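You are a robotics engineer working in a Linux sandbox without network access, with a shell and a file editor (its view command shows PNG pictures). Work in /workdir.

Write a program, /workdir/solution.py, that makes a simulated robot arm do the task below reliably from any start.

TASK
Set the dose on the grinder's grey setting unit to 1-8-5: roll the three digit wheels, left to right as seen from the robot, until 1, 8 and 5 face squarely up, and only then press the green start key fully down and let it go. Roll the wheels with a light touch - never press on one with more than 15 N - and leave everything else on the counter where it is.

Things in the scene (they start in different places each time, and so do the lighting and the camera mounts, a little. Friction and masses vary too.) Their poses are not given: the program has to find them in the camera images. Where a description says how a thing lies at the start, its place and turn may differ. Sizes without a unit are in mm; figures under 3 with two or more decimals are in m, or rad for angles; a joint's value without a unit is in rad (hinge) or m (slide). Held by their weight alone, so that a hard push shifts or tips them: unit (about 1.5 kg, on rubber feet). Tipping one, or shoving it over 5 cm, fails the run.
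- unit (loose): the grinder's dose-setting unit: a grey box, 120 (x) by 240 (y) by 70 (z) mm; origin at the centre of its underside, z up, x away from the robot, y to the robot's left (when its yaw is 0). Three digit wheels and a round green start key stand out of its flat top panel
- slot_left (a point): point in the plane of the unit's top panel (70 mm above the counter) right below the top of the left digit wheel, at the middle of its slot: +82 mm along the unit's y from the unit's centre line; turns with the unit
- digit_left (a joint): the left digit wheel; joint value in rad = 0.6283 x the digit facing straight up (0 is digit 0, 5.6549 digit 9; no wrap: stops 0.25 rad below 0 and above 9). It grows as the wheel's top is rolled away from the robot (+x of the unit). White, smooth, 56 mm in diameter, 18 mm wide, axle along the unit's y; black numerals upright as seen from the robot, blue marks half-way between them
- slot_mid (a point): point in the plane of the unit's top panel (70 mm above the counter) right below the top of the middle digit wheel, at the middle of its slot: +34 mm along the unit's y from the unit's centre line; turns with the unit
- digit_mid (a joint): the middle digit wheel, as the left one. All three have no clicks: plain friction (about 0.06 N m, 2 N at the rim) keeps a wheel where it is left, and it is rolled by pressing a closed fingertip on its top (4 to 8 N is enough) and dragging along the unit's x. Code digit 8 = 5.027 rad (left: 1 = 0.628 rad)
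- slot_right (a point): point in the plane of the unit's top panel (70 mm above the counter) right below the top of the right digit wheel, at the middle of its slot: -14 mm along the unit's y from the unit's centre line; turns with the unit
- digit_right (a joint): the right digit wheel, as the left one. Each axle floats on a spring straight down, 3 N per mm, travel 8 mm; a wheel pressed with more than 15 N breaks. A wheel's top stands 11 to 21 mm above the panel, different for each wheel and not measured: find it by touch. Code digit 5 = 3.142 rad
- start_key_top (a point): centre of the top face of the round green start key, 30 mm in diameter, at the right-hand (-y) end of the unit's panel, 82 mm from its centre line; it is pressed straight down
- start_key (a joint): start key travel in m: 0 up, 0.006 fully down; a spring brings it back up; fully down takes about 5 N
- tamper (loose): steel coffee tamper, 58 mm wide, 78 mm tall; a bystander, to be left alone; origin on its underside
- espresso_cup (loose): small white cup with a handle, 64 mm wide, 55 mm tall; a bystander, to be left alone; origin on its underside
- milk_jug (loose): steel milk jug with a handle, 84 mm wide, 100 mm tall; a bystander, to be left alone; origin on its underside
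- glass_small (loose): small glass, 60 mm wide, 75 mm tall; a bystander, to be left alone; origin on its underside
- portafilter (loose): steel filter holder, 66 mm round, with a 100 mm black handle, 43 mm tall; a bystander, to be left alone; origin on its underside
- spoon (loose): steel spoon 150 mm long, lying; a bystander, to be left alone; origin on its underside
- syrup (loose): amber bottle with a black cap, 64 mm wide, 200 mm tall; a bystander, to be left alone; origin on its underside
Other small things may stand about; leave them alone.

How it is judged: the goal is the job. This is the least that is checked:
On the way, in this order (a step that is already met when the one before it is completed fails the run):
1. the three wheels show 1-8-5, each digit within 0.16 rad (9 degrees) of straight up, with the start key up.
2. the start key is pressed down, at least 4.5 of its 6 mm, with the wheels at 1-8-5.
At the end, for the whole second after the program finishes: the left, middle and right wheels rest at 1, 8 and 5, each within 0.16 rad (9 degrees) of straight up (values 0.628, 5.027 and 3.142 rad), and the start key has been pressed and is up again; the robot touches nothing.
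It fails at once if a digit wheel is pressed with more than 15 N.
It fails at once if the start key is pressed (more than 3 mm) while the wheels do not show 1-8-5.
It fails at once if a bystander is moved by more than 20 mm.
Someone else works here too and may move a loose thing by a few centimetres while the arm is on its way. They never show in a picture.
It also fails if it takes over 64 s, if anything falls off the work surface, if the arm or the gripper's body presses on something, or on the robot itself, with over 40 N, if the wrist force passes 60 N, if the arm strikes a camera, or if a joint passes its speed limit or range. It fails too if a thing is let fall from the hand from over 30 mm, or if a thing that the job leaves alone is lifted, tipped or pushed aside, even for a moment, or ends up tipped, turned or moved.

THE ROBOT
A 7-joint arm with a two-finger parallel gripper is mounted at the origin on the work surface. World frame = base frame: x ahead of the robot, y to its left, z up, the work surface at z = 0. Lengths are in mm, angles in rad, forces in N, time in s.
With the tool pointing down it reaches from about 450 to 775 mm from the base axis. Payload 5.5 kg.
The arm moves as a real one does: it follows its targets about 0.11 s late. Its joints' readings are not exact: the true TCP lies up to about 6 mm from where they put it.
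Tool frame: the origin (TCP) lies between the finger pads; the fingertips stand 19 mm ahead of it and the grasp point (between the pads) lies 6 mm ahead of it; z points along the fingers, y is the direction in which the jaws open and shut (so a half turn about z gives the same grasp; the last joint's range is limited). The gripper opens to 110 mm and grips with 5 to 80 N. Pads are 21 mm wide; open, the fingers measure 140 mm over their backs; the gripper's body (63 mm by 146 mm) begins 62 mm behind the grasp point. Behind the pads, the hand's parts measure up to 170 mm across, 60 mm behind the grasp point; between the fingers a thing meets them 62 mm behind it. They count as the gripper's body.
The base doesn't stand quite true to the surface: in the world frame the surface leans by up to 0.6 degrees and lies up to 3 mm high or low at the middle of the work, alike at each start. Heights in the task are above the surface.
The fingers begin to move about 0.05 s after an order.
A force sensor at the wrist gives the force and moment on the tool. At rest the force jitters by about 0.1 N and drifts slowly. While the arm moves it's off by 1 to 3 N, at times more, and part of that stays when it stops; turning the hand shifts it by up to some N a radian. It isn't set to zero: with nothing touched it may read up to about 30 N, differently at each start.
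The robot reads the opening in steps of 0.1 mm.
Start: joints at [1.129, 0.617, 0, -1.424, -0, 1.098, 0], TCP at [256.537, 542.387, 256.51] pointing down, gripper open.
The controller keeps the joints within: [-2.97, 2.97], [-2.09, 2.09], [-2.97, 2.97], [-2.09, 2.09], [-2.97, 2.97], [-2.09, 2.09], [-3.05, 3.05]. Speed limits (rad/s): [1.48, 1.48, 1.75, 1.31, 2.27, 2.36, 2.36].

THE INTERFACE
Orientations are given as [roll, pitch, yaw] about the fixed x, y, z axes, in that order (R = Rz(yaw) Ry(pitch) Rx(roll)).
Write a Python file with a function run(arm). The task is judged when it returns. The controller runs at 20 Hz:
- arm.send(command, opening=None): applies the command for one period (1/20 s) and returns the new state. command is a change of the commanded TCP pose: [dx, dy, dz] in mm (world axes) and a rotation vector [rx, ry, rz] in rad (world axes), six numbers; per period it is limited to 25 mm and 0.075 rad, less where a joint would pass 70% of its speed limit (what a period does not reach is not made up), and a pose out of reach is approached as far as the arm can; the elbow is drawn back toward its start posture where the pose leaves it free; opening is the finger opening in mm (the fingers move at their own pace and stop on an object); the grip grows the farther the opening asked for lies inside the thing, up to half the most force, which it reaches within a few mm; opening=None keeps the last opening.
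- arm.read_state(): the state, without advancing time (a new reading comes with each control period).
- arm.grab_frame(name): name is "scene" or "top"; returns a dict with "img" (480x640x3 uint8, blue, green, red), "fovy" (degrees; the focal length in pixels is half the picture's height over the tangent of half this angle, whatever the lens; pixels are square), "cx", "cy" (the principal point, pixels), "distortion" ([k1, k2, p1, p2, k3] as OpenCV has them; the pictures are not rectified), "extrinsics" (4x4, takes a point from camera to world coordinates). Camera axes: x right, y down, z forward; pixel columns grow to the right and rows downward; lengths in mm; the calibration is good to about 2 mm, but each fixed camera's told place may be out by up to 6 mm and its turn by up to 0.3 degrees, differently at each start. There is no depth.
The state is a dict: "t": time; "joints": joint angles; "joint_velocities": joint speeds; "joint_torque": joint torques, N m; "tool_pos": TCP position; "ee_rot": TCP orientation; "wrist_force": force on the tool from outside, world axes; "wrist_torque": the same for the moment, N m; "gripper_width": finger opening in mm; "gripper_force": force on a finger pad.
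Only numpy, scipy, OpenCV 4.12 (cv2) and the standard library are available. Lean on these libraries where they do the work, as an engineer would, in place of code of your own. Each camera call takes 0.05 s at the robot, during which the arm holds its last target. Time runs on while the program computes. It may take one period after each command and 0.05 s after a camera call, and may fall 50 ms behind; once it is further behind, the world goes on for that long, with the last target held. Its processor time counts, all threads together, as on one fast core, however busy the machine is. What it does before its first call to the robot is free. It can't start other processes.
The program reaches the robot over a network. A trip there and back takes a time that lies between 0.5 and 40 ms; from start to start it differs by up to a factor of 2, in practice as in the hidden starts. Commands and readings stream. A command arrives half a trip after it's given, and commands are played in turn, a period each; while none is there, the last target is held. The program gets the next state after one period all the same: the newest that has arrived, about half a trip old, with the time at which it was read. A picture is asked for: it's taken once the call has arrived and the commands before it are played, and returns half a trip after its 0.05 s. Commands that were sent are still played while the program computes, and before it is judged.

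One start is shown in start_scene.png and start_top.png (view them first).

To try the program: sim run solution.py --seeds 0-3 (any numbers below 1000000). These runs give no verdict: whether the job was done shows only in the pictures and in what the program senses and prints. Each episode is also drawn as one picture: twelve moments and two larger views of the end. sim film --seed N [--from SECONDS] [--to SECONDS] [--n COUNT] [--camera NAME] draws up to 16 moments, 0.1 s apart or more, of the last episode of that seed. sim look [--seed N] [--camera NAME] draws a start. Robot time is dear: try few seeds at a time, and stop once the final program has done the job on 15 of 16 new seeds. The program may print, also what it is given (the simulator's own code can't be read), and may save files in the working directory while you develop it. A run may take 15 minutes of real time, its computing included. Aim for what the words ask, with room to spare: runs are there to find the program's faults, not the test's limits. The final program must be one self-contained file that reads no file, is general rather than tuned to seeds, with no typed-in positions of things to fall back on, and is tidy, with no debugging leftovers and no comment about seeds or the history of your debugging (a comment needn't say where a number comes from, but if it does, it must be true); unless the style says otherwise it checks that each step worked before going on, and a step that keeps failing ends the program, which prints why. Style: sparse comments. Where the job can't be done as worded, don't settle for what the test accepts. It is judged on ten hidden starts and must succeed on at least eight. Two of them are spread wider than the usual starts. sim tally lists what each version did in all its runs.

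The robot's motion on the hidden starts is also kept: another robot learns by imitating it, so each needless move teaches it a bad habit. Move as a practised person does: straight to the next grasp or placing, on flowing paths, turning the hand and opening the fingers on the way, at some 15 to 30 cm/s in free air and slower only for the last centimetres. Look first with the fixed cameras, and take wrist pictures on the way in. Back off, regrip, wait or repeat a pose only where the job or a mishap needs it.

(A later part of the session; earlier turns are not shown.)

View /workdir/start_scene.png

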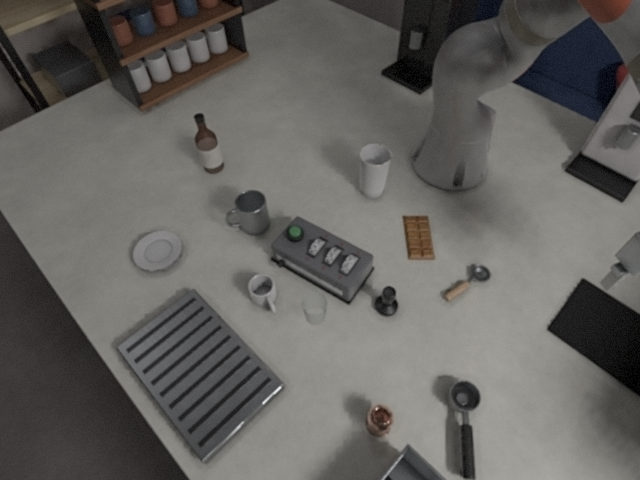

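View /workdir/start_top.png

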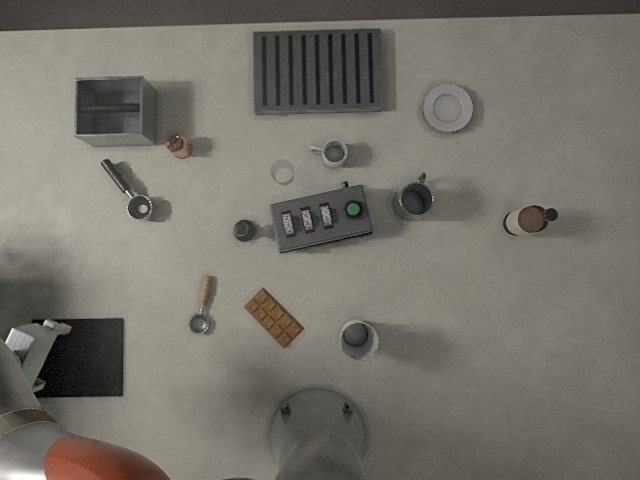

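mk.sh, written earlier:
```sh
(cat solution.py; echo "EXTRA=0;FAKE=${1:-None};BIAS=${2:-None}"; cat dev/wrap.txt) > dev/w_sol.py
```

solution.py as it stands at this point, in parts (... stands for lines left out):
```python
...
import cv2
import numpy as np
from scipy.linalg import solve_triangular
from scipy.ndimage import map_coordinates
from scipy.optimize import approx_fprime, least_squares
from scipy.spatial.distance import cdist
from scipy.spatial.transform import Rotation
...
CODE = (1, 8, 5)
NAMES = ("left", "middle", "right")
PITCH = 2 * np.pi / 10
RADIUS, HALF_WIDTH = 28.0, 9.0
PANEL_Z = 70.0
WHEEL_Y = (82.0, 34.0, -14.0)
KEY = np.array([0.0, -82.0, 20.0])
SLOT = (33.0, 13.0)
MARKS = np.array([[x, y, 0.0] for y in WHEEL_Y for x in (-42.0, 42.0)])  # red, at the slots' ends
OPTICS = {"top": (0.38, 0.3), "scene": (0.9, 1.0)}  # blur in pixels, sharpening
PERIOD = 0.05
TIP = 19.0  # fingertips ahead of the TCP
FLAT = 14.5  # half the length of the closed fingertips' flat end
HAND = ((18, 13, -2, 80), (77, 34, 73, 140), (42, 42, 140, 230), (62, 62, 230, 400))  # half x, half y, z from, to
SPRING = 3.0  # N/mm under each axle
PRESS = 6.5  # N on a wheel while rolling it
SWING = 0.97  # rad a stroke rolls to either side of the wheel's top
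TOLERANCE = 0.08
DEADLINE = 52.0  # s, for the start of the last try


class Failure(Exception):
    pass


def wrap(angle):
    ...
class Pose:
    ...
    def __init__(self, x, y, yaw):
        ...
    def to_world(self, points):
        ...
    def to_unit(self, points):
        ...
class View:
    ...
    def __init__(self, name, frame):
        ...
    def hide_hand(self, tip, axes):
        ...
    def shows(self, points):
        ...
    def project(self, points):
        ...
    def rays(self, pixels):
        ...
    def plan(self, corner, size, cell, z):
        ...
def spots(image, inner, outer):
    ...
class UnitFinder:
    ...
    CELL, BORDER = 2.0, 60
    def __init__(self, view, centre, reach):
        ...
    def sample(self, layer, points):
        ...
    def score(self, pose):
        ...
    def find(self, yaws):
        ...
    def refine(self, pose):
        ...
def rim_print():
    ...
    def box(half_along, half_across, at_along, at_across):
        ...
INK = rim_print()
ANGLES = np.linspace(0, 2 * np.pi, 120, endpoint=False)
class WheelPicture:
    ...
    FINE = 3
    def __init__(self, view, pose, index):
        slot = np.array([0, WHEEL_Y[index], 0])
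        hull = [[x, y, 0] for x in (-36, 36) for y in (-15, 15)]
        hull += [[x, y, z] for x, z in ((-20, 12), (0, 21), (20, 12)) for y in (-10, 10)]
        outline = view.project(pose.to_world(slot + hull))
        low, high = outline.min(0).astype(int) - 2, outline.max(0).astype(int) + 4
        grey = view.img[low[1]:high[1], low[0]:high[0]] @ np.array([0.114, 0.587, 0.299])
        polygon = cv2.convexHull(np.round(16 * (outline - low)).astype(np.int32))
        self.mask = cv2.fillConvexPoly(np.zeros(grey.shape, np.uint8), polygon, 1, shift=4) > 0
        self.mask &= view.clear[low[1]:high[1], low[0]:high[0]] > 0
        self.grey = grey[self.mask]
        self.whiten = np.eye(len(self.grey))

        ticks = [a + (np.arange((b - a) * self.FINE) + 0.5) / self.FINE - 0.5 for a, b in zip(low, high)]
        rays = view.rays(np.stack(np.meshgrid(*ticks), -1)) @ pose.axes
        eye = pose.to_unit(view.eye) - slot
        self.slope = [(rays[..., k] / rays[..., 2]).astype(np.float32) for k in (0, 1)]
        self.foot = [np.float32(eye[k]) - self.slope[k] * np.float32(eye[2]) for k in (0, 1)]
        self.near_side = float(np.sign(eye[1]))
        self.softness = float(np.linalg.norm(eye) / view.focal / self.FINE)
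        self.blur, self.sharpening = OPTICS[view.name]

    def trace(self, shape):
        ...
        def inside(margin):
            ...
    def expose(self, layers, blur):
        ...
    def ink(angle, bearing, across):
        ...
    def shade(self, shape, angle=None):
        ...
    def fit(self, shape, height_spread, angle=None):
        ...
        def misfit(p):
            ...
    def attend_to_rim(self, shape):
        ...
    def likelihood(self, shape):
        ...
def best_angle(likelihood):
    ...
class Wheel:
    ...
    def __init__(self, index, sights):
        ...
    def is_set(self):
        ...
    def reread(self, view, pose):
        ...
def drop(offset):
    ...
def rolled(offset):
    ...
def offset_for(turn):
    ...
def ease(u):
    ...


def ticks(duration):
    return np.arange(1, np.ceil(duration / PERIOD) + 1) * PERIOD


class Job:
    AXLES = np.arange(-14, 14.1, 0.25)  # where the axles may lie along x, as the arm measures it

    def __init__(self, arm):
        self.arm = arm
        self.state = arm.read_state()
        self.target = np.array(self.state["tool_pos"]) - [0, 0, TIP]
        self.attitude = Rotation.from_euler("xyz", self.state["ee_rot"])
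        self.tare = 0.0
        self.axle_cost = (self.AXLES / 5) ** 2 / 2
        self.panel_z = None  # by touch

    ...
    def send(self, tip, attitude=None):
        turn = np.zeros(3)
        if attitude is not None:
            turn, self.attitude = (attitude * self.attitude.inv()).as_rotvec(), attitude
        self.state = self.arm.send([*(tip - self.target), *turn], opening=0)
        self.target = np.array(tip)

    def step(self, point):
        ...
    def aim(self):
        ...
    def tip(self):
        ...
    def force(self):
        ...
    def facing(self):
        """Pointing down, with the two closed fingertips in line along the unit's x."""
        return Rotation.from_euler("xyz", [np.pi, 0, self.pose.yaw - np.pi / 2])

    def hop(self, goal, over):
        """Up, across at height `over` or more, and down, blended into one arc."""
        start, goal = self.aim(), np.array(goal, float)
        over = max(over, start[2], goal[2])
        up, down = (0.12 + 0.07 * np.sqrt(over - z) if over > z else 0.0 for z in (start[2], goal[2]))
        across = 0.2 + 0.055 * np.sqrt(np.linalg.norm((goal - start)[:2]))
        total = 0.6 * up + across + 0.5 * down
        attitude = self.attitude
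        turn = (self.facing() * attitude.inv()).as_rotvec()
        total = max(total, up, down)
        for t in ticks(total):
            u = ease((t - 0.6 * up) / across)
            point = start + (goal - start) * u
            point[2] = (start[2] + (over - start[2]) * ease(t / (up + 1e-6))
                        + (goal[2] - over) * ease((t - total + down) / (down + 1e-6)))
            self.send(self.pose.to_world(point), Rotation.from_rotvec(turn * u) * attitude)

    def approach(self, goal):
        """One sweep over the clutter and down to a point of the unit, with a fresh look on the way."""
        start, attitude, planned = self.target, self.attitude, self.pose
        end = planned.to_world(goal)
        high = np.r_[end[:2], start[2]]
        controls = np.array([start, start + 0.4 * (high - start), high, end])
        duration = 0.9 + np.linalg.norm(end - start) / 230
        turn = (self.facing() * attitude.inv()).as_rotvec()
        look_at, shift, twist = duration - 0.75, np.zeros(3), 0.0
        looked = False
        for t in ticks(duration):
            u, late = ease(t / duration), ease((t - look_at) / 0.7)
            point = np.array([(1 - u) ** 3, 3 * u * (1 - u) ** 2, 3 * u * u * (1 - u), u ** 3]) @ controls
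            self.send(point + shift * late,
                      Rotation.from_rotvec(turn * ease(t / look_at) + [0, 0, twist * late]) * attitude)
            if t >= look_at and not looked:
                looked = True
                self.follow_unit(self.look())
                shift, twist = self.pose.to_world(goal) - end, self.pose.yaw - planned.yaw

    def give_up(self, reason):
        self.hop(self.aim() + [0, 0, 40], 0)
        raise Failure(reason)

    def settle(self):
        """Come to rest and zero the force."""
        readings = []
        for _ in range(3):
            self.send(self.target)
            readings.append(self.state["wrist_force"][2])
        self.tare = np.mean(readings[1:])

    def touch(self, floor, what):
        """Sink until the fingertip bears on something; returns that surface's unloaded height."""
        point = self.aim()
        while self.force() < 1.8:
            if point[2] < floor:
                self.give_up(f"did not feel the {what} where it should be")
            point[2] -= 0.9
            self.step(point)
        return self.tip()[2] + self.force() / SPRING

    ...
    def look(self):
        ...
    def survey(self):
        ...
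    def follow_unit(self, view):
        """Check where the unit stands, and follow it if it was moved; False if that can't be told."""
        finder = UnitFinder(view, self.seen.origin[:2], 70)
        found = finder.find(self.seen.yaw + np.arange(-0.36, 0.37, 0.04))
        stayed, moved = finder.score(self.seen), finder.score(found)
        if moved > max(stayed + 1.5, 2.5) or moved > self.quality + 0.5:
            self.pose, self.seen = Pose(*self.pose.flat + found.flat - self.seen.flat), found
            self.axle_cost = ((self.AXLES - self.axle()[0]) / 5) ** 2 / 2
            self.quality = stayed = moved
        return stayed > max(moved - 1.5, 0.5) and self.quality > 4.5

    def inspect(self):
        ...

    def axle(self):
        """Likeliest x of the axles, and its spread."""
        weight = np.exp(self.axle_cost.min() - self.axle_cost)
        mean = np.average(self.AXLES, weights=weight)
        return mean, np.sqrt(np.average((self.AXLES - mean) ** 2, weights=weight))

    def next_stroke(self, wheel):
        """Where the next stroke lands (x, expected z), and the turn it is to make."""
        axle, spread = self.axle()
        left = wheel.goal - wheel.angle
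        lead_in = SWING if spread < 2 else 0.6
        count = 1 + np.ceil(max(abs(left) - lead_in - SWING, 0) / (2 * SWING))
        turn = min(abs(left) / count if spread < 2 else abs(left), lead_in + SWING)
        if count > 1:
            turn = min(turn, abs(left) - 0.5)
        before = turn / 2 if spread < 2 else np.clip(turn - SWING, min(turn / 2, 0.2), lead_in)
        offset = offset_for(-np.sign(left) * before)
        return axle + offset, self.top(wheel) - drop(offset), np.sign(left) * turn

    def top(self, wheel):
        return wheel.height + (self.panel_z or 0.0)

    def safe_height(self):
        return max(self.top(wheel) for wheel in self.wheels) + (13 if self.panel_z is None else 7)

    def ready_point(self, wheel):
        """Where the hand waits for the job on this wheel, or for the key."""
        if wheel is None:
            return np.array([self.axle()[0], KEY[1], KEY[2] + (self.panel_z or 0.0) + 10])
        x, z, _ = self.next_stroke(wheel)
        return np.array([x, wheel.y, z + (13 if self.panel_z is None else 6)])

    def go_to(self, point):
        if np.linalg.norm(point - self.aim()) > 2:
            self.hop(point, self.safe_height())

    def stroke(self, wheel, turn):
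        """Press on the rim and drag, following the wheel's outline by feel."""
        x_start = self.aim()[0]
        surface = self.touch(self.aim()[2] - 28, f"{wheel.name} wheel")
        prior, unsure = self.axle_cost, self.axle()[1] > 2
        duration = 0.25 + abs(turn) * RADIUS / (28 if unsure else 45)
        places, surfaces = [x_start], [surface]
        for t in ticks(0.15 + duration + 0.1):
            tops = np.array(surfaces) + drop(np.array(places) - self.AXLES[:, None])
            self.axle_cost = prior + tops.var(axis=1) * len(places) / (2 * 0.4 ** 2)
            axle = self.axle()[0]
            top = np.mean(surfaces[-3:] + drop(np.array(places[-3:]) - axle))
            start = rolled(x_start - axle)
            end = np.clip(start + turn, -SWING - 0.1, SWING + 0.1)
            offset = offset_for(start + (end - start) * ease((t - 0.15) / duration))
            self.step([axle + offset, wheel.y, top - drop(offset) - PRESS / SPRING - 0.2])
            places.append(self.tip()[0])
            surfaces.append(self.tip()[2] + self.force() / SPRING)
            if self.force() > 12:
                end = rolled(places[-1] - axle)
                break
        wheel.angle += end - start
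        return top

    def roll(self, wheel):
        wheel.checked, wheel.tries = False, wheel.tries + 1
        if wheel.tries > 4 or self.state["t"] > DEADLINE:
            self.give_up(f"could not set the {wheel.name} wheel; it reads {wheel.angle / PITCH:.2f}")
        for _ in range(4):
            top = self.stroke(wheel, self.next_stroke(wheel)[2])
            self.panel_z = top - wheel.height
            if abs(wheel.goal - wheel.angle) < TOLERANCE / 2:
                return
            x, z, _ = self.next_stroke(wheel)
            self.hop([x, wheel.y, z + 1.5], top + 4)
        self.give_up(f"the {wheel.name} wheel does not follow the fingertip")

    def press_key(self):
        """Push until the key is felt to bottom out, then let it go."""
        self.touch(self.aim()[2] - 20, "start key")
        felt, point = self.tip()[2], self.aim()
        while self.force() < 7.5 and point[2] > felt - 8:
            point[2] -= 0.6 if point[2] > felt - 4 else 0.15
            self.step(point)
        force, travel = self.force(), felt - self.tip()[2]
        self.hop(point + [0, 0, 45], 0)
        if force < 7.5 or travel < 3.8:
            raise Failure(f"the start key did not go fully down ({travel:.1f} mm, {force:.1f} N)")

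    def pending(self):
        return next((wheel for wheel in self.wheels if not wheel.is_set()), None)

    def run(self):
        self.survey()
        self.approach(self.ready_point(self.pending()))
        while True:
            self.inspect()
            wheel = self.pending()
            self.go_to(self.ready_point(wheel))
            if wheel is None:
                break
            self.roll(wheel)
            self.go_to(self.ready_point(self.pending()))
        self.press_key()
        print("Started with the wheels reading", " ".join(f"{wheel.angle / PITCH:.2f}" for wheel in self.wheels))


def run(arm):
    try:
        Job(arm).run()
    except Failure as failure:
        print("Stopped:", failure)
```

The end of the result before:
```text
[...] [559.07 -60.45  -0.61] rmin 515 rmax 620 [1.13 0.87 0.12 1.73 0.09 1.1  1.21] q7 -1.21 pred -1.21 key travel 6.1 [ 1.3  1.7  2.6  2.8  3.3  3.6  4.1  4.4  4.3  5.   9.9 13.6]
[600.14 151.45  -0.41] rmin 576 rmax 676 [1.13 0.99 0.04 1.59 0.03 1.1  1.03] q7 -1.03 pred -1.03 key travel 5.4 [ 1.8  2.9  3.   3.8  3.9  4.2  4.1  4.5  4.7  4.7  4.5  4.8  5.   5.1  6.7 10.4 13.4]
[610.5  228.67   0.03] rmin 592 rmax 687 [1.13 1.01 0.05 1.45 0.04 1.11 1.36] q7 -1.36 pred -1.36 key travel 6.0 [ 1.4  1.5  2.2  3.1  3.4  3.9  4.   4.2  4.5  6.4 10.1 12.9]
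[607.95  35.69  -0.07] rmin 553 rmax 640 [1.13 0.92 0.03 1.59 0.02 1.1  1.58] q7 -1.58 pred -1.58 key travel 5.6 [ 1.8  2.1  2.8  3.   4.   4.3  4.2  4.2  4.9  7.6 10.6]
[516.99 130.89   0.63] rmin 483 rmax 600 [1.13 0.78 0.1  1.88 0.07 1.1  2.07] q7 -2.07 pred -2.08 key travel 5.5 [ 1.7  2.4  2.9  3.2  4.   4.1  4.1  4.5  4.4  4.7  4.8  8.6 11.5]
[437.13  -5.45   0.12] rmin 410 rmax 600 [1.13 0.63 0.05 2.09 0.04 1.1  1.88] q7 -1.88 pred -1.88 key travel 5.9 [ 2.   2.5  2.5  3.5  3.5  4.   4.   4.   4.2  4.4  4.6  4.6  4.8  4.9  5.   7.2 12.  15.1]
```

```bash
cd /workdir; python3 - <<'E'
s=open('solution.py').read()
def sub(a,b,new):
    global s
    i=s.index(a);j=s.index(b,i);s=s[:i]+new+s[j:]
def rep(a,b):
    global s
    assert s.count(a)==1,(a,s.count(a));s=s.replace(a,b)
rep("TOLERANCE = 0.08\nDEADLINE = 52.0  # s, for the start of the last try","NEAREST = 417.0  # from the base axis; any nearer and the elbow meets its limit\nTOLERANCE = 0.08  # rad\nLAST_TRY = 50.0  # s")
rep("np.arange(-14, 14.1, 0.25)","np.arange(-20, 20.1, 0.25)")
rep('''        self.panel_z = None  # by touch
''','''        self.panel_z = None  # found by touch
        self.pose = None  # where the arm is to find the unit
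        self.seen = None  # where the scene camera has it
        self.quality = 0.0  # the score it was seen with
        self.jaw_turn = -np.pi / 2
        self.wheels = []
''')
rep('''        turn = np.zeros(3)
        if attitude''','''        tip = np.array([*tip[:2] * max(1, NEAREST / np.hypot(*tip[:2])), tip[2]])
        turn = np.zeros(3)
        if attitude''')
rep("        self.target = np.array(tip)\n","        self.target = tip\n")
rep("self.pose.yaw - np.pi / 2])","self.pose.yaw + self.jaw_turn])")
rep('''        total = 0.6 * up + across + 0.5 * down
''','''        total = max(0.6 * up + across + 0.5 * down, up, down)
''')
rep("        total = max(total, up, down)\n","")
rep('''        duration = 0.9 + np.linalg.norm(end - start) / 230
        turn = (self.facing() * attitude.inv()).as_rotvec()
''','''        key = planned.to_world(KEY)
        if np.arctan2(key[1], key[0]) - planned.yaw + self.jaw_turn < -2.6:  # the last joint, over the key
            self.jaw_turn += np.pi
        turn = (self.facing() * attitude.inv()).as_rotvec()
        duration = 0.9 + max(np.linalg.norm(end - start) / 230, 1.7 * np.linalg.norm(turn))
''')
sub("    def give_up(","    def settle","")
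sub("    def touch(","    # Sight",'''    def touch(self, depth):
        """Sink until the fingertip bears on something; False if nothing is there."""
        point = self.aim()
        for _ in range(int(depth / 0.9)):
            point[2] -= 0.9
            self.step(point)
            if self.force() > 1.8:
                return True
        return False

    def surface(self):
        """Height of the rim under the fingertip if it were not pressed."""
        return self.tip()[2] + self.force() / SPRING

''')
rep('''            self.pose, self.seen = Pose(*self.pose.flat + found.flat - self.seen.flat), found
            self.axle_cost = ((self.AXLES - self.axle()[0]) / 5) ** 2 / 2
''','''            if np.abs(found.to_world(MARKS) - self.seen.to_world(MARKS)).max() > 4:
                self.axle_cost = ((self.AXLES - self.axle()[0]) / 5) ** 2 / 2
            self.pose, self.seen = Pose(*self.pose.flat + found.flat - self.seen.flat), found
''')
sub("    def next_stroke(","    def top(",'''    def near_end(self, wheel):
        """The turn at which a stroke toward the robot runs out of reach."""
        base = self.pose.to_unit(np.zeros(3))
        x = base[0] + np.sqrt(max(NEAREST ** 2 - (wheel.y - base[1]) ** 2, 0))
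        return min(rolled(x - self.axle()[0]), SWING - 0.3)

    def next_stroke(self, wheel):
        """Where the next stroke lands (x, expected z), and the turn it is to make.

        Until the axles have been placed by feel, it lands near the top and ends down the far slope.
        """
        axle, spread = self.axle()
        to_go, way = abs(wheel.goal - wheel.angle), np.sign(wheel.goal - wheel.angle)
        near = min(SWING, -self.near_end(wheel))
        run_in, run_out = (near, SWING) if way > 0 else (SWING, near)
        if spread < 2:
            turn = to_go / np.ceil(to_go / (run_in + run_out))
            before = turn / 2
        else:
            run_in = min(run_in, max(0.6, 0.3 - run_out))
            turn = to_go if to_go <= run_in + run_out else min(run_in + run_out, max(to_go - 0.5, to_go / 2))
            before = min(turn / 2, 0.2)
        offset = offset_for(-way * np.clip(before, turn - run_out, run_in))
        return axle + offset, self.top(wheel) - drop(offset), way * turn

''')
sub("    def safe_height(","    def ready_point","")
rep("            self.hop(point, self.safe_height())","            self.hop(point, max(map(self.top, self.wheels)) + (13 if self.panel_z is None else 7))")
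sub("    def stroke(","def run(arm)",'''    def stroke(self, wheel, turn):
        """Press on the rim and drag, following its outline by feel; returns the height of its top."""
        x_start = self.aim()[0]
        prior, unsure = self.axle_cost, self.axle()[1] > 2
        duration = 0.25 + abs(turn) * RADIUS / (28 if unsure else 45)
        places, surfaces = [x_start], [self.surface()]
        for t in ticks(duration + 0.25):
            tops = surfaces + drop(places - self.AXLES[:, None])
            self.axle_cost = prior + tops.var(axis=1) * len(places) / (2 * 0.4 ** 2)
            axle = self.axle()[0]
            top = np.mean(surfaces[-3:] + drop(places[-3:] - axle))
            start = rolled(x_start - axle)
            end = np.clip(start + turn, max(-SWING - 0.15, self.near_end(wheel)), SWING + 0.15)
            offset = offset_for(start + (end - start) * ease((t - 0.15) / duration))
            self.step([axle + offset, wheel.y, top - drop(offset) - PRESS / SPRING - 0.2])
            places.append(self.tip()[0])
            surfaces.append(self.surface())
            if self.force() > 11.5:
                end = rolled(places[-1] - axle)
                break
        wheel.angle += end - start
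        return top

    def roll(self, wheel):
        wheel.checked, wheel.tries = False, wheel.tries + 1
        for count in range(4):
            if count:
                x, z, _ = self.next_stroke(wheel)
                self.hop([x, wheel.y, z + 1.5], self.top(wheel) + 4)
            if not self.touch(28 if self.panel_z is None else 12):
                return
            self.panel_z = self.stroke(wheel, self.next_stroke(wheel)[2]) - wheel.height
            if abs(wheel.goal - wheel.angle) < TOLERANCE / 2:
                return

    def press_key(self):
        """Push until the key is felt to bottom out; False if it was not."""
        if not self.touch(20):
            return False
        felt, point = self.tip()[2], self.aim()
        while self.force() < 7.5 and point[2] > felt - 8:
            point[2] -= 0.6 if point[2] > felt - 4 else 0.15
            self.step(point)
        return self.force() >= 7.5 and felt - self.tip()[2] > 3.3

    def pending(self):
        return next((wheel for wheel in self.wheels if not wheel.is_set()), None)

    def withdraw(self):
        self.hop(self.aim() + [0, 0, 45], 0)

    def work(self):
        presses = 0
        while presses < 2:
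            self.inspect()
            wheel = self.pending()
            if wheel and (wheel.tries >= 4 or self.state["t"] > LAST_TRY):
                raise Failure(f"could not set the {wheel.name} wheel; it reads {wheel.angle / PITCH:.2f}")
            self.go_to(self.ready_point(wheel))
            if wheel:
                self.roll(wheel)
            elif self.press_key():
                return
            else:
                presses += 1
            self.go_to(self.ready_point(self.pending()))
        raise Failure("the start key does not go fully down")

    def run(self):
        self.survey()
        self.approach(self.ready_point(self.pending()))
        try:
            self.work()
        finally:
            self.withdraw()
        print("Started with the wheels reading", " ".join(f"{wheel.angle / PITCH:.2f}" for wheel in self.wheels))


''')
rep("        ticks = [a + (np.arange","        grid = [a + (np.arange");rep("np.meshgrid(*ticks)","np.meshgrid(*grid)")
open('solution.py','w').write(s)
E
cat solution.py; sh dev/mk.sh; sed -i 's/< -2.6:/< -1.0:/' dev/w_sol.py; sim run dev/w_sol.py --seeds 162; sh dev/mk.sh;  sim run dev/w_sol.py --seeds 177
```

```text
"""Set the grinder's digit wheels to 1-8-5, then press its start key.

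Unit frame: origin in the middle of the top panel, axes as the unit's. Lengths in mm.
"""
import cv2
import numpy as np
from scipy.linalg import solve_triangular
from scipy.ndimage import map_coordinates
from scipy.optimize import approx_fprime, least_squares
from scipy.spatial.distance import cdist
from scipy.spatial.transform import Rotation

cv2.setNumThreads(1)

CODE = (1, 8, 5)
NAMES = ("left", "middle", "right")
PITCH = 2 * np.pi / 10
RADIUS, HALF_WIDTH = 28.0, 9.0
PANEL_Z = 70.0
WHEEL_Y = (82.0, 34.0, -14.0)
KEY = np.array([0.0, -82.0, 20.0])
SLOT = (33.0, 13.0)
MARKS = np.array([[x, y, 0.0] for y in WHEEL_Y for x in (-42.0, 42.0)])  # red, at the slots' ends
OPTICS = {"top": (0.38, 0.3), "scene": (0.9, 1.0)}  # blur in pixels, sharpening

PERIOD = 0.05
TIP = 19.0  # fingertips ahead of the TCP
FLAT = 14.5  # half the length of the closed fingertips' flat end
HAND = ((18, 13, -2, 80), (77, 34, 73, 140), (42, 42, 140, 230), (62, 62, 230, 400))  # half x, half y, z from, to
SPRING = 3.0  # N/mm under each axle
PRESS = 6.5  # N on a wheel while rolling it
SWING = 0.97  # rad a stroke rolls to either side of the wheel's top
NEAREST = 417.0  # from the base axis; any nearer and the elbow meets its limit
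TOLERANCE = 0.08  # rad
LAST_TRY = 50.0  # s


class Failure(Exception):
    pass


def wrap(angle):
    return (angle + np.pi) % (2 * np.pi) - np.pi


class Pose:
    """Place and yaw of the unit."""

    def __init__(self, x, y, yaw):
        self.flat = np.array([x, y, yaw], float)
        self.origin = np.array([x, y, PANEL_Z])
        self.yaw = yaw
        self.axes = Rotation.from_euler("z", yaw).as_matrix()

    def to_world(self, points):
        return np.asarray(points) @ self.axes.T + self.origin

    def to_unit(self, points):
        return (np.asarray(points) - self.origin) @ self.axes


class View:
    """A picture with its calibration."""

    def __init__(self, name, frame):
        self.name, self.img = name, frame["img"]
        self.focal = self.img.shape[0] / 2 / np.tan(np.radians(frame["fovy"]) / 2)
        self.matrix = np.array([[self.focal, 0, frame["cx"]], [0, self.focal, frame["cy"]], [0, 0, 1]])
        self.distortion = np.array(frame["distortion"], float)
        extrinsics = np.array(frame["extrinsics"], float)
        self.axes, self.eye = extrinsics[:3, :3], extrinsics[:3, 3]
        self.clear = np.ones(self.img.shape[:2], np.uint8)

    def hide_hand(self, tip, axes):
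        for half_x, half_y, low, high in HAND:
            corners = np.array([[x, y, z] for x in (-half_x, half_x) for y in (-half_y, half_y) for z in (low, high)])
            outline = self.project(tip + corners @ axes.T).round().astype(np.int32)
            cv2.fillConvexPoly(self.clear, cv2.convexHull(outline), 0)

    def shows(self, points):
        columns, rows = self.project(points).T
        return map_coordinates(self.clear, [rows, columns], order=0).all()

    def project(self, points):
        local = (points - self.eye) @ self.axes
        pixels, _ = cv2.projectPoints(local, np.zeros(3), np.zeros(3), self.matrix, self.distortion)
        return pixels.reshape(-1, 2)

    def rays(self, pixels):
        flat = cv2.undistortPoints(pixels.reshape(-1, 1, 2), self.matrix, self.distortion)
        flat = flat.reshape(pixels.shape)
        return flat @ self.axes[:, :2].T + self.axes[:, 2]

    def plan(self, corner, size, cell, z):
        """The level plane at height z as a map (rows along x), and where the hand leaves it clear."""
        plane = np.column_stack([[0, cell, 0], [cell, 0, 0], np.r_[corner, z] - self.eye])
        maps = cv2.initUndistortRectifyMap(self.matrix, self.distortion, np.eye(3),
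                                           np.linalg.inv(self.axes.T @ plane), (size, size), cv2.CV_32FC1)
        colours = cv2.remap(self.img, *maps, cv2.INTER_CUBIC, borderMode=cv2.BORDER_REPLICATE)
        return colours.astype(np.float32), cv2.remap(self.clear, *maps, cv2.INTER_NEAREST)


def spots(image, inner, outer):
    return cv2.GaussianBlur(image, (0, 0), inner) - cv2.GaussianBlur(image, (0, 0), outer)


class UnitFinder:
    """Scores poses of the unit by its red marks, dark slot ends, white wheels and green key."""
    CELL, BORDER = 2.0, 60

    def __init__(self, view, centre, reach):
        self.span = 2 * int(reach / self.CELL) + 1
        size = self.span + 2 * self.BORDER
        self.corner = np.asarray(centre) - self.CELL * (size // 2)
        (panel, panel_clear), (raised, raised_clear) = (
            view.plan(self.corner, size, self.CELL, PANEL_Z + z) for z in (0, 17))
        red = spots(panel @ np.float32([-0.5, -0.5, 1]), 1.4, 4)
        self.red = red / (1.48 * np.median(np.abs(red[::3, ::3])) + 1e-3) * panel_clear
        dark = -spots(np.log(panel[..., 1] + 10), 1, 3)
        white = spots(np.log(raised[..., 1] + 10), 2.5, 6)
        green = raised[..., 1] - np.maximum(raised[..., 0], raised[..., 2])
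        green = cv2.GaussianBlur(green / (raised[..., 1] + 10), (0, 0), 3)
        self.features = [
            (MARKS, (np.tanh(np.maximum(self.red, 0) / 5) - 0.3) * panel_clear),
            (np.array([[x, y + dy, 0] for x in (-30, 30) for y in WHEEL_Y for dy in (-7, 7)]),
             0.4 * (np.tanh(np.maximum(dark, 0) / 0.12) - 0.3) * panel_clear),
            (np.array([[0, y, 0] for y in WHEEL_Y]), (np.tanh(np.maximum(white, 0) / 0.12) - 0.3) * raised_clear),
            (KEY[None], 2 * (np.tanh(np.maximum(green, 0) / 0.15) - 0.3) * raised_clear)]

    def sample(self, layer, points):
        cells = (points[..., :2] - self.corner) / self.CELL
        return map_coordinates(layer, np.moveaxis(cells, -1, 0), order=1)

    def score(self, pose):
        return sum(self.sample(layer, pose.to_world(points)).sum() for points, layer in self.features)

    def find(self, yaws):
        best = -np.inf
        for yaw in yaws:
            axes, score = Pose(0, 0, yaw).axes, np.zeros((self.span, self.span), np.float32)
            for points, layer in self.features:
                for i, j in np.round((points @ axes.T)[:, :2] / self.CELL).astype(int) + self.BORDER:
                    score += layer[i:i + self.span, j:j + self.span]
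            if score.max() > best:
                best = score.max()
                cell = np.array(np.unravel_index(score.argmax(), score.shape)) + self.BORDER
                coarse = Pose(*self.corner + self.CELL * cell, yaw)
        return self.refine(coarse)

    def refine(self, pose):
        """Centre the pose on the red marks, which alone lie flat and keep their place in a shadow."""
        changes = np.mgrid[-3:3.1:0.5, -3:3.1:0.5, -0.04:0.041:0.008].reshape(3, -1).T
        arms = MARKS @ pose.axes.T
        points = (pose.origin + arms)[:, :2] + changes[:, None, :2] + changes[:, None, 2:] * arms[:, 1::-1] * [-1, 1]
        score = self.sample(self.red, points).sum(1) - ((changes / [3, 3, 0.04]) ** 2).sum(1) / 2
        return Pose(*pose.flat + np.average(changes, 0, np.exp(2 * (score - score.max()))))


def rim_print():
    """Ink on the unrolled rim: seven-segment numerals with ticks between them."""
    along, across = np.mgrid[-15:15, -15:16] * (PITCH * RADIUS / 30)

    def box(half_along, half_across, at_along, at_across):
        return (np.clip(half_along + 0.5 - np.abs(along - at_along), 0, 1)
                * np.clip(half_across + 0.5 - np.abs(across - at_across), 0, 1))

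    segments = {s: box(0.43, 3.2, 4.75 * k, 0) for s, k in zip("agd", (-1, 0, 1))}
    for s, down, right in (("f", -1, -1), ("b", -1, 1), ("e", 1, -1), ("c", 1, 1)):
        segments[s] = box(2.85, 0.26, 2.6 * down, 3.05 * right)
    ticks = sum(box(0.57, 1.9, k * PITCH * RADIUS / 2, 6.8 * side) for k in (-1, 1) for side in (-1, 1))
    numerals = "abcdef bc abged abgcd fgbc afgcd afgedc abc abcdefg abcdfg".split()
    ink = np.vstack([np.minimum(ticks + sum(segments[s] for s in numeral), 1) for numeral in numerals])
    return np.roll(ink, -15, axis=0).astype(np.float32)


INK = rim_print()
ANGLES = np.linspace(0, 2 * np.pi, 120, endpoint=False)


class WheelPicture:
    """Reads a wheel by matching a ray-traced model: a numeral is only about five pixels tall.

    A shape is (x offset, y offset, height of the wheel's top, blur).
    """
    FINE = 3

    def __init__(self, view, pose, index):
        slot = np.array([0, WHEEL_Y[index], 0])
        hull = [[x, y, 0] for x in (-36, 36) for y in (-15, 15)]
        hull += [[x, y, z] for x, z in ((-20, 12), (0, 21), (20, 12)) for y in (-10, 10)]
        outline = view.project(pose.to_world(slot + hull))
        low, high = outline.min(0).astype(int) - 2, outline.max(0).astype(int) + 4
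        grey = view.img[low[1]:high[1], low[0]:high[0]] @ np.array([0.114, 0.587, 0.299])
        polygon = cv2.convexHull(np.round(16 * (outline - low)).astype(np.int32))
        self.mask = cv2.fillConvexPoly(np.zeros(grey.shape, np.uint8), polygon, 1, shift=4) > 0
        self.mask &= view.clear[low[1]:high[1], low[0]:high[0]] > 0
        self.grey = grey[self.mask]
        self.whiten = np.eye(len(self.grey))

        grid = [a + (np.arange((b - a) * self.FINE) + 0.5) / self.FINE - 0.5 for a, b in zip(low, high)]
        rays = view.rays(np.stack(np.meshgrid(*grid), -1)) @ pose.axes
        eye = pose.to_unit(view.eye) - slot
        self.slope = [(rays[..., k] / rays[..., 2]).astype(np.float32) for k in (0, 1)]
        self.foot = [np.float32(eye[k]) - self.slope[k] * np.float32(eye[2]) for k in (0, 1)]
        self.near_side = float(np.sign(eye[1]))
        self.softness = float(np.linalg.norm(eye) / view.focal / self.FINE)
        self.blur, self.sharpening = OPTICS[view.name]

    def trace(self, shape):
        """Cover of rim, flank and slot for each ray, and where it meets the rim."""
        def inside(margin):
            return np.clip(margin / self.softness + 0.5, 0, 1)

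        dx, dy, height = map(float, shape[:3])
        (a, b), axle = self.slope, height - RADIUS
        x, y = self.foot[0] - dx, self.foot[1] - dy
        miss, norm = x + a * axle, 1 + a * a
        chord = np.sqrt(np.maximum(norm * RADIUS ** 2 - miss ** 2, 0))
        enter, leave = (chord - a * miss) / norm, (-chord - a * miss) / norm
        across = y + b * (enter + axle)
        wheel = inside(0.7 * (enter + axle)) * inside(RADIUS - np.abs(miss) / np.sqrt(norm))
        rim = wheel * inside(HALF_WIDTH - np.abs(across))
        flank = (wheel * inside(self.near_side * across - HALF_WIDTH)
                 * inside(HALF_WIDTH - self.near_side * (y + b * np.maximum(leave + axle, 0))))
        slot = inside(SLOT[0] - np.abs(x)) * inside(SLOT[1] - np.abs(y)) * (1 - rim - flank)
        return rim, flank, slot, np.arctan2(miss + a * enter, enter), across

    def expose(self, layers, blur):
        stack = cv2.GaussianBlur(cv2.merge(layers), (0, 0), max(blur, 0.15) * self.FINE)
        stack = cv2.resize(stack, self.mask.shape[::-1], interpolation=cv2.INTER_AREA)
        stack += self.sharpening * (stack - cv2.GaussianBlur(stack, (0, 0), 1))
        return stack[self.mask].astype(float)

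    @staticmethod
    def ink(angle, bearing, across):
        row = (float(angle) - bearing) / (2 * np.pi) % 1 * len(INK)
        column = 15 - across * (30 / PITCH / RADIUS)
        return cv2.remap(INK, column, row, cv2.INTER_LINEAR, borderMode=cv2.BORDER_WRAP)

    def shade(self, shape, angle=None):
        """The model's layers, and their brightnesses that best explain the picture."""
        rim, flank, slot, bearing, across = self.trace(shape)
        panel = 1 - rim - flank - slot
        white = rim if angle is None else rim * (1 - self.ink(angle, bearing, across))
        layers = self.expose([panel, panel * (across > 0), slot, flank, white + flank, white * bearing,
                              white * bearing * bearing, white * bearing * bearing * bearing], shape[3])
        ridge = np.diag([1e-4, 0.3, 1e-4, 1, 1e-4, 0.01, 0.01, 0.02])
        return layers, np.linalg.solve(layers.T @ layers + ridge, layers.T @ self.grey)

    def fit(self, shape, height_spread, angle=None):
        """Refined shape, followed by the refined angle if one is given."""
        start = np.array(shape if angle is None else [*shape, angle], float)
        steps = np.array([0.15, 0.15, 0.3, 0.02, 0.01])[:len(start)]
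        spread = np.array([1.5, 1.5, height_spread, 0.15, 0.3])[:len(start)]

        def misfit(p):
            layers, brightness = self.shade(p[:4], *p[4:])
            return np.r_[self.whiten @ (self.grey - layers @ brightness) / 10, (p - start) / spread]

        return least_squares(misfit, start, lambda p: approx_fprime(p, misfit, steps), x_scale=steps, max_nfev=3).x

    def attend_to_rim(self, shape):
        """From now on, discount the pixels off the rim and smooth errors such as shadows."""
        rim = self.trace(shape)[0]
        off_rim = np.clip(self.expose([1 - rim, rim], shape[3])[:, 0], 0, 1)
        pixels = np.argwhere(self.mask)
        covariance = np.diag(1 + 3 * off_rim) + 2 * np.exp(-cdist(pixels, pixels, "sqeuclidean") / 12)
        self.whiten = solve_triangular(np.linalg.cholesky(covariance), 2 * np.eye(len(pixels)), lower=True)

    def likelihood(self, shape):
        """Log likelihood of each of ANGLES against a blank rim."""
        self.attend_to_rim(shape)
        rim, _, _, bearing, across = self.trace(shape)
        layers, brightness = self.shade(shape)
        lit = rim * np.polyval(brightness[:3:-1].astype(np.float32), bearing)
        prints = self.expose([-lit * self.ink(angle, bearing, across) for angle in ANGLES], shape[3])
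        basis = np.linalg.qr(self.whiten @ layers)[0]
        prints, grey = (v - basis @ (basis.T @ v) for v in (self.whiten @ prints, self.whiten @ self.grey))
        match = grey @ prints / (np.linalg.norm(prints, axis=0) * np.linalg.norm(grey) + 1e-9)
        return -len(grey) / 2 * np.log(1 - np.maximum(match, 0) ** 2)


def best_angle(likelihood):
    """The likeliest wheel angle, and its lead over any other digit."""
    angle = ANGLES[likelihood.argmax()]
    lead = likelihood.max() - likelihood[np.abs(wrap(ANGLES - angle)) > PITCH / 2].max()
    return (angle + PITCH / 2) % (2 * np.pi) - PITCH / 2, lead


class Wheel:
    """What is known of one wheel; first read from both cameras."""

    def __init__(self, index, sights):
        self.index, self.name, self.y = index, NAMES[index], WHEEL_Y[index]
        self.goal = CODE[index] * PITCH
        scene, top = (WheelPicture(*sights[name], index) for name in ("scene", "top"))
        scene_shape = scene.fit([0, 0, 16, scene.blur], 6)
        top_shape = top.fit([0, 0, scene_shape[2], top.blur], 0.3)
        angle, self.lead = best_angle(scene.likelihood(scene_shape) + top.likelihood(top_shape))
        *scene_shape, scene_angle = scene.fit(scene_shape, 3, angle)
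        self.angle = 0.25 * scene_angle + 0.75 * top.fit(top_shape, 0.3, angle)[4]
        self.parallax = np.clip(scene_angle - self.angle, -0.04, 0.04)
< truncated lines 303-350 >
... the axles may lie along x, as the arm measures it

    def __init__(self, arm):
        self.arm = arm
        self.state = arm.read_state()
        self.target = np.array(self.state["tool_pos"]) - [0, 0, TIP]
        self.attitude = Rotation.from_euler("xyz", self.state["ee_rot"])
        self.tare = 0.0
        self.axle_cost = (self.AXLES / 5) ** 2 / 2
        self.panel_z = None  # found by touch
        self.pose = None  # where the arm is to find the unit
        self.seen = None  # where the scene camera has it
        self.quality = 0.0  # the score it was seen with
        self.jaw_turn = -np.pi / 2
        self.wheels = []

    # Motion

    def send(self, tip, attitude=None):
        tip = np.array([*tip[:2] * max(1, NEAREST / np.hypot(*tip[:2])), tip[2]])
        turn = np.zeros(3)
        if attitude is not None:
            turn, self.attitude = (attitude * self.attitude.inv()).as_rotvec(), attitude
        self.state = self.arm.send([*(tip - self.target), *turn], opening=0)
        self.target = tip

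    def step(self, point):
        self.send(self.pose.to_world(point))

    def aim(self):
        return self.pose.to_unit(self.target)

    def tip(self):
        return self.pose.to_unit(np.array(self.state["tool_pos"]) - [0, 0, TIP])

    def force(self):
        return self.state["wrist_force"][2] - self.tare

    def facing(self):
        """Pointing down, with the two closed fingertips in line along the unit's x."""
        return Rotation.from_euler("xyz", [np.pi, 0, self.pose.yaw + self.jaw_turn])

    def hop(self, goal, over):
        """Up, across at height `over` or more, and down, blended into one arc."""
        start, goal = self.aim(), np.array(goal, float)
        over = max(over, start[2], goal[2])
        up, down = (0.12 + 0.07 * np.sqrt(over - z) if over > z else 0.0 for z in (start[2], goal[2]))
        across = 0.2 + 0.055 * np.sqrt(np.linalg.norm((goal - start)[:2]))
        total = max(0.6 * up + across + 0.5 * down, up, down)
        attitude = self.attitude
        turn = (self.facing() * attitude.inv()).as_rotvec()
        for t in ticks(total):
            u = ease((t - 0.6 * up) / across)
            point = start + (goal - start) * u
            point[2] = (start[2] + (over - start[2]) * ease(t / (up + 1e-6))
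                        + (goal[2] - over) * ease((t - total + down) / (down + 1e-6)))
            self.send(self.pose.to_world(point), Rotation.from_rotvec(turn * u) * attitude)

    def approach(self, goal):
        """One sweep over the clutter and down to a point of the unit, with a fresh look on the way."""
        start, attitude, planned = self.target, self.attitude, self.pose
        end = planned.to_world(goal)
        high = np.r_[end[:2], start[2]]
        controls = np.array([start, start + 0.4 * (high - start), high, end])
        key = planned.to_world(KEY)
        if np.arctan2(key[1], key[0]) - planned.yaw + self.jaw_turn < -2.6:  # the last joint, over the key
            self.jaw_turn += np.pi
        turn = (self.facing() * attitude.inv()).as_rotvec()
        duration = 0.9 + max(np.linalg.norm(end - start) / 230, 1.7 * np.linalg.norm(turn))
        look_at, shift, twist = duration - 0.75, np.zeros(3), 0.0
        looked = False
        for t in ticks(duration):
            u, late = ease(t / duration), ease((t - look_at) / 0.7)
            point = np.array([(1 - u) ** 3, 3 * u * (1 - u) ** 2, 3 * u * u * (1 - u), u ** 3]) @ controls
            self.send(point + shift * late,
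                      Rotation.from_rotvec(turn * ease(t / look_at) + [0, 0, twist * late]) * attitude)
            if t >= look_at and not looked:
                looked = True
                self.follow_unit(self.look())
                shift, twist = self.pose.to_world(goal) - end, self.pose.yaw - planned.yaw

    def settle(self):
        """Come to rest and zero the force."""
        readings = []
        for _ in range(3):
            self.send(self.target)
            readings.append(self.state["wrist_force"][2])
        self.tare = np.mean(readings[1:])

    def touch(self, depth):
        """Sink until the fingertip bears on something; False if nothing is there."""
        point = self.aim()
        for _ in range(int(depth / 0.9)):
            point[2] -= 0.9
            self.step(point)
            if self.force() > 1.8:
                return True
        return False

    def surface(self):
        """Height of the rim under the fingertip if it were not pressed."""
        return self.tip()[2] + self.force() / SPRING

    # Sight

    def look(self):
        view = View("scene", self.arm.grab_frame("scene"))
        self.state = self.arm.read_state()
        view.hide_hand(self.seen.to_world(self.tip() - [0, 0, self.panel_z or 0.0]), self.seen.axes)
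        return view

    def survey(self):
        for _ in range(3):
            top, scene = (View(name, self.arm.grab_frame(name)) for name in ("top", "scene"))
            wide = UnitFinder(top, (560, 0), 260)
            above = wide.find(np.arange(-1.2, 1.2, 0.05))
            near = UnitFinder(scene, above.origin[:2], 40)
            self.seen = near.find(above.yaw + np.array([-0.02, 0, 0.02]))
            self.quality = near.score(self.seen)
            if min(wide.score(above), self.quality) > 6:
                self.pose = Pose(*0.6 * above.flat + 0.4 * self.seen.flat)
                self.wheels = [Wheel(index, {"top": (top, above), "scene": (scene, self.seen)}) for index in range(3)]
                return
        raise Failure("could not find the unit in both cameras")

    def follow_unit(self, view):
        """Check where the unit stands, and follow it if it was moved; False if that can't be told."""
        finder = UnitFinder(view, self.seen.origin[:2], 70)
        found = finder.find(self.seen.yaw + np.arange(-0.36, 0.37, 0.04))
        stayed, moved = finder.score(self.seen), finder.score(found)
        if moved > max(stayed + 1.5, 2.5) or moved > self.quality + 0.5:
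            if np.abs(found.to_world(MARKS) - self.seen.to_world(MARKS)).max() > 4:
                self.axle_cost = ((self.AXLES - self.axle()[0]) / 5) ** 2 / 2
            self.pose, self.seen = Pose(*self.pose.flat + found.flat - self.seen.flat), found
            self.quality = stayed = moved
        return stayed > max(moved - 1.5, 0.5) and self.quality > 4.5

    def inspect(self):
        """Confirm the unit's place and read the finished wheels; all three before the key is due.

        The hand leaves its place only if it hides what must be seen.
        """
        for retreat in (None, (-60, 90), (-90, 140)):
            if retreat:
                self.hop([retreat[0], self.aim()[1] - 20, retreat[1]], 0)
            self.settle()
            view = self.look()
            if self.follow_unit(view):
                for wheel in self.wheels:
                    if not wheel.is_set():
                        break
                    if not wheel.checked:
                        wheel.reread(view, self.seen)
                if self.pending() or all(wheel.checked for wheel in self.wheels):
                    return
        raise Failure("cannot see the unit and its wheels clearly")

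    # Wheels and key

    def axle(self):
        """Likeliest x of the axles, and its spread."""
        weight = np.exp(self.axle_cost.min() - self.axle_cost)
        mean = np.average(self.AXLES, weights=weight)
        return mean, np.sqrt(np.average((self.AXLES - mean) ** 2, weights=weight))

    def near_end(self, wheel):
        """The turn at which a stroke toward the robot runs out of reach."""
        base = self.pose.to_unit(np.zeros(3))
        x = base[0] + np.sqrt(max(NEAREST ** 2 - (wheel.y - base[1]) ** 2, 0))
        return min(rolled(x - self.axle()[0]), SWING - 0.3)

    def next_stroke(self, wheel):
        """Where the next stroke lands (x, expected z), and the turn it is to make.

        Until the axles have been placed by feel, it lands near the top and ends down the far slope.
        """
        axle, spread = self.axle()
        to_go, way = abs(wheel.goal - wheel.angle), np.sign(wheel.goal - wheel.angle)
        near = min(SWING, -self.near_end(wheel))
        run_in, run_out = (near, SWING) if way > 0 else (SWING, near)
        if spread < 2:
            turn = to_go / np.ceil(to_go / (run_in + run_out))
            before = turn / 2
        else:
            run_in = min(run_in, max(0.6, 0.3 - run_out))
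            turn = to_go if to_go <= run_in + run_out else min(run_in + run_out, max(to_go - 0.5, to_go / 2))
            before = min(turn / 2, 0.2)
        offset = offset_for(-way * np.clip(before, turn - run_out, run_in))
        return axle + offset, self.top(wheel) - drop(offset), way * turn

    def top(self, wheel):
        return wheel.height + (self.panel_z or 0.0)

    def ready_point(self, wheel):
        """Where the hand waits for the job on this wheel, or for the key."""
        if wheel is None:
            return np.array([self.axle()[0], KEY[1], KEY[2] + (self.panel_z or 0.0) + 10])
        x, z, _ = self.next_stroke(wheel)
        return np.array([x, wheel.y, z + (13 if self.panel_z is None else 6)])

    def go_to(self, point):
        if np.linalg.norm(point - self.aim()) > 2:
            self.hop(point, max(map(self.top, self.wheels)) + (13 if self.panel_z is None else 7))

    def stroke(self, wheel, turn):
        """Press on the rim and drag, following its outline by feel; returns the height of its top."""
        x_start = self.aim()[0]
        prior, unsure = self.axle_cost, self.axle()[1] > 2
        duration = 0.25 + abs(turn) * RADIUS / (28 if unsure else 45)
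        places, surfaces = [x_start], [self.surface()]
        for t in ticks(duration + 0.25):
            tops = surfaces + drop(places - self.AXLES[:, None])
            self.axle_cost = prior + tops.var(axis=1) * len(places) / (2 * 0.4 ** 2)
            axle = self.axle()[0]
            top = np.mean(surfaces[-3:] + drop(places[-3:] - axle))
            start = rolled(x_start - axle)
            end = np.clip(start + turn, max(-SWING - 0.15, self.near_end(wheel)), SWING + 0.15)
            offset = offset_for(start + (end - start) * ease((t - 0.15) / duration))
            self.step([axle + offset, wheel.y, top - drop(offset) - PRESS / SPRING - 0.2])
            places.append(self.tip()[0])
            surfaces.append(self.surface())
            if self.force() > 11.5:
                end = rolled(places[-1] - axle)
                break
        wheel.angle += end - start
        return top

    def roll(self, wheel):
        wheel.checked, wheel.tries = False, wheel.tries + 1
        for count in range(4):
            if count:
                x, z, _ = self.next_stroke(wheel)
                self.hop([x, wheel.y, z + 1.5], self.top(wheel) + 4)
            if not self.touch(28 if self.panel_z is None else 12):
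                return
            self.panel_z = self.stroke(wheel, self.next_stroke(wheel)[2]) - wheel.height
            if abs(wheel.goal - wheel.angle) < TOLERANCE / 2:
                return

    def press_key(self):
        """Push until the key is felt to bottom out; False if it was not."""
        if not self.touch(20):
            return False
        felt, point = self.tip()[2], self.aim()
        while self.force() < 7.5 and point[2] > felt - 8:
            point[2] -= 0.6 if point[2] > felt - 4 else 0.15
            self.step(point)
        return self.force() >= 7.5 and felt - self.tip()[2] > 3.3

    def pending(self):
        return next((wheel for wheel in self.wheels if not wheel.is_set()), None)

    def withdraw(self):
        self.hop(self.aim() + [0, 0, 45], 0)

    def work(self):
        presses = 0
        while presses < 2:
            self.inspect()
            wheel = self.pending()
            if wheel and (wheel.tries >= 4 or self.state["t"] > LAST_TRY):
                raise Failure(f"could not set the {wheel.name} wheel; it reads {wheel.angle / PITCH:.2f}")
            self.go_to(self.ready_point(wheel))
            if wheel:
                self.roll(wheel)
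            elif self.press_key():
                return
            else:
                presses += 1
            self.go_to(self.ready_point(self.pending()))
        raise Failure("the start key does not go fully down")

    def run(self):
        self.survey()
        self.approach(self.ready_point(self.pending()))
        try:
            self.work()
        finally:
            self.withdraw()
        print("Started with the wheels reading", " ".join(f"{wheel.angle / PITCH:.2f}" for wheel in self.wheels))


def run(arm):
    try:
        Job(arm).run()
    except Failure as failure:
        print("Stopped:", failure)
seed 162: ran (22.02 s, 0.67 s of it while the program computed)
  peaks (forces smoothed over 0.04 s; joint_speed as a share of its limit): {'wrist_N': 9.94, 'joint_speed': 0.6}
  printed:
    0.00 survey (array([ 595.93, -127.27,    0.48]), array([ 597.43, -124.55,    0.48]), [[4.3, 134.87, 20.47], [6.25, 90.87, 17.14], [4.32, 140.13, 12.93]])
    8.78 stroke left turn -1.57 dz -6.2 axle [-1.9   0.41] F max 7.6 min 5.5
    10.68 stroke left turn -0.50 dz -5.8 axle [-1.9   0.41] F max 6.8 min 5.8
    11.85 reread left True err -0.015 (exp 0.000) lead 47
    13.56 stroke middle turn 1.10 dz -5.1 axle [-1.89  0.41] F max 7.3 min 6.1
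    14.78 reread middle True err -0.004 (exp 0.000) lead 62
    16.14 stroke right turn 0.43 dz -5.2 axle [-1.89  0.41] F max 7.0 min 6.2
    17.31 reread right True err -0.006 (exp 0.000) lead 75
    18.52 press_key F max 8.5 min 3.9
    Started with the wheels reading 0.98 7.99 4.99
    TOP CHECK ['-0.013 (59)', '0.016 (47)', '-0.017 (50)']
    file 1799223789
seed 162 drawn, picture: /workdir/pics/film_19_162.png
1 run
seed 177: ran (22.22 s, 0.62 s of it while the program computed)
  peaks (forces smoothed over 0.04 s; joint_speed as a share of its limit): {'wrist_N': 10.42, 'joint_speed': 0.42}
  printed:
    0.00 survey (array([437.13,  -5.45,   0.12]), array([435.08,  -7.36,   0.12]), [[4.54, 131.16, 16.87], [5.39, 61.06, 11.58], [5.84, 51.89, 17.56]])
    6.91 stroke left turn -1.21 dz -5.4 axle [-6.19  0.5 ] F max 8.9 min 5.8
    9.11 stroke left turn -1.01 dz -5.6 axle [-6.24  0.48] F max 7.2 min 5.9
    10.28 reread left True err 0.053 (exp 0.000) lead 94
    11.84 stroke middle turn 0.82 dz -5.1 axle [-6.24  0.48] F max 7.5 min 6.3
    13.94 stroke middle turn 0.82 dz -4.9 axle [-6.24  0.48] F max 7.6 min 6.4
    15.11 reread middle True err -0.019 (exp 0.000) lead 67
    16.48 stroke right turn -0.53 dz -3.9 axle [-6.24  0.48] F max 7.3 min 6.0
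    17.58 reread right True err 0.026 (exp 0.000) lead 66
    18.75 press_key F max 7.7 min 3.2
    Started with the wheels reading 1.09 7.97 5.04
    TOP CHECK ['0.050 (73)', '-0.019 (32)', '0.026 (59)']
    file 1799223827
seed 177 drawn, picture: /workdir/pics/film_20_177.png
1 run
```

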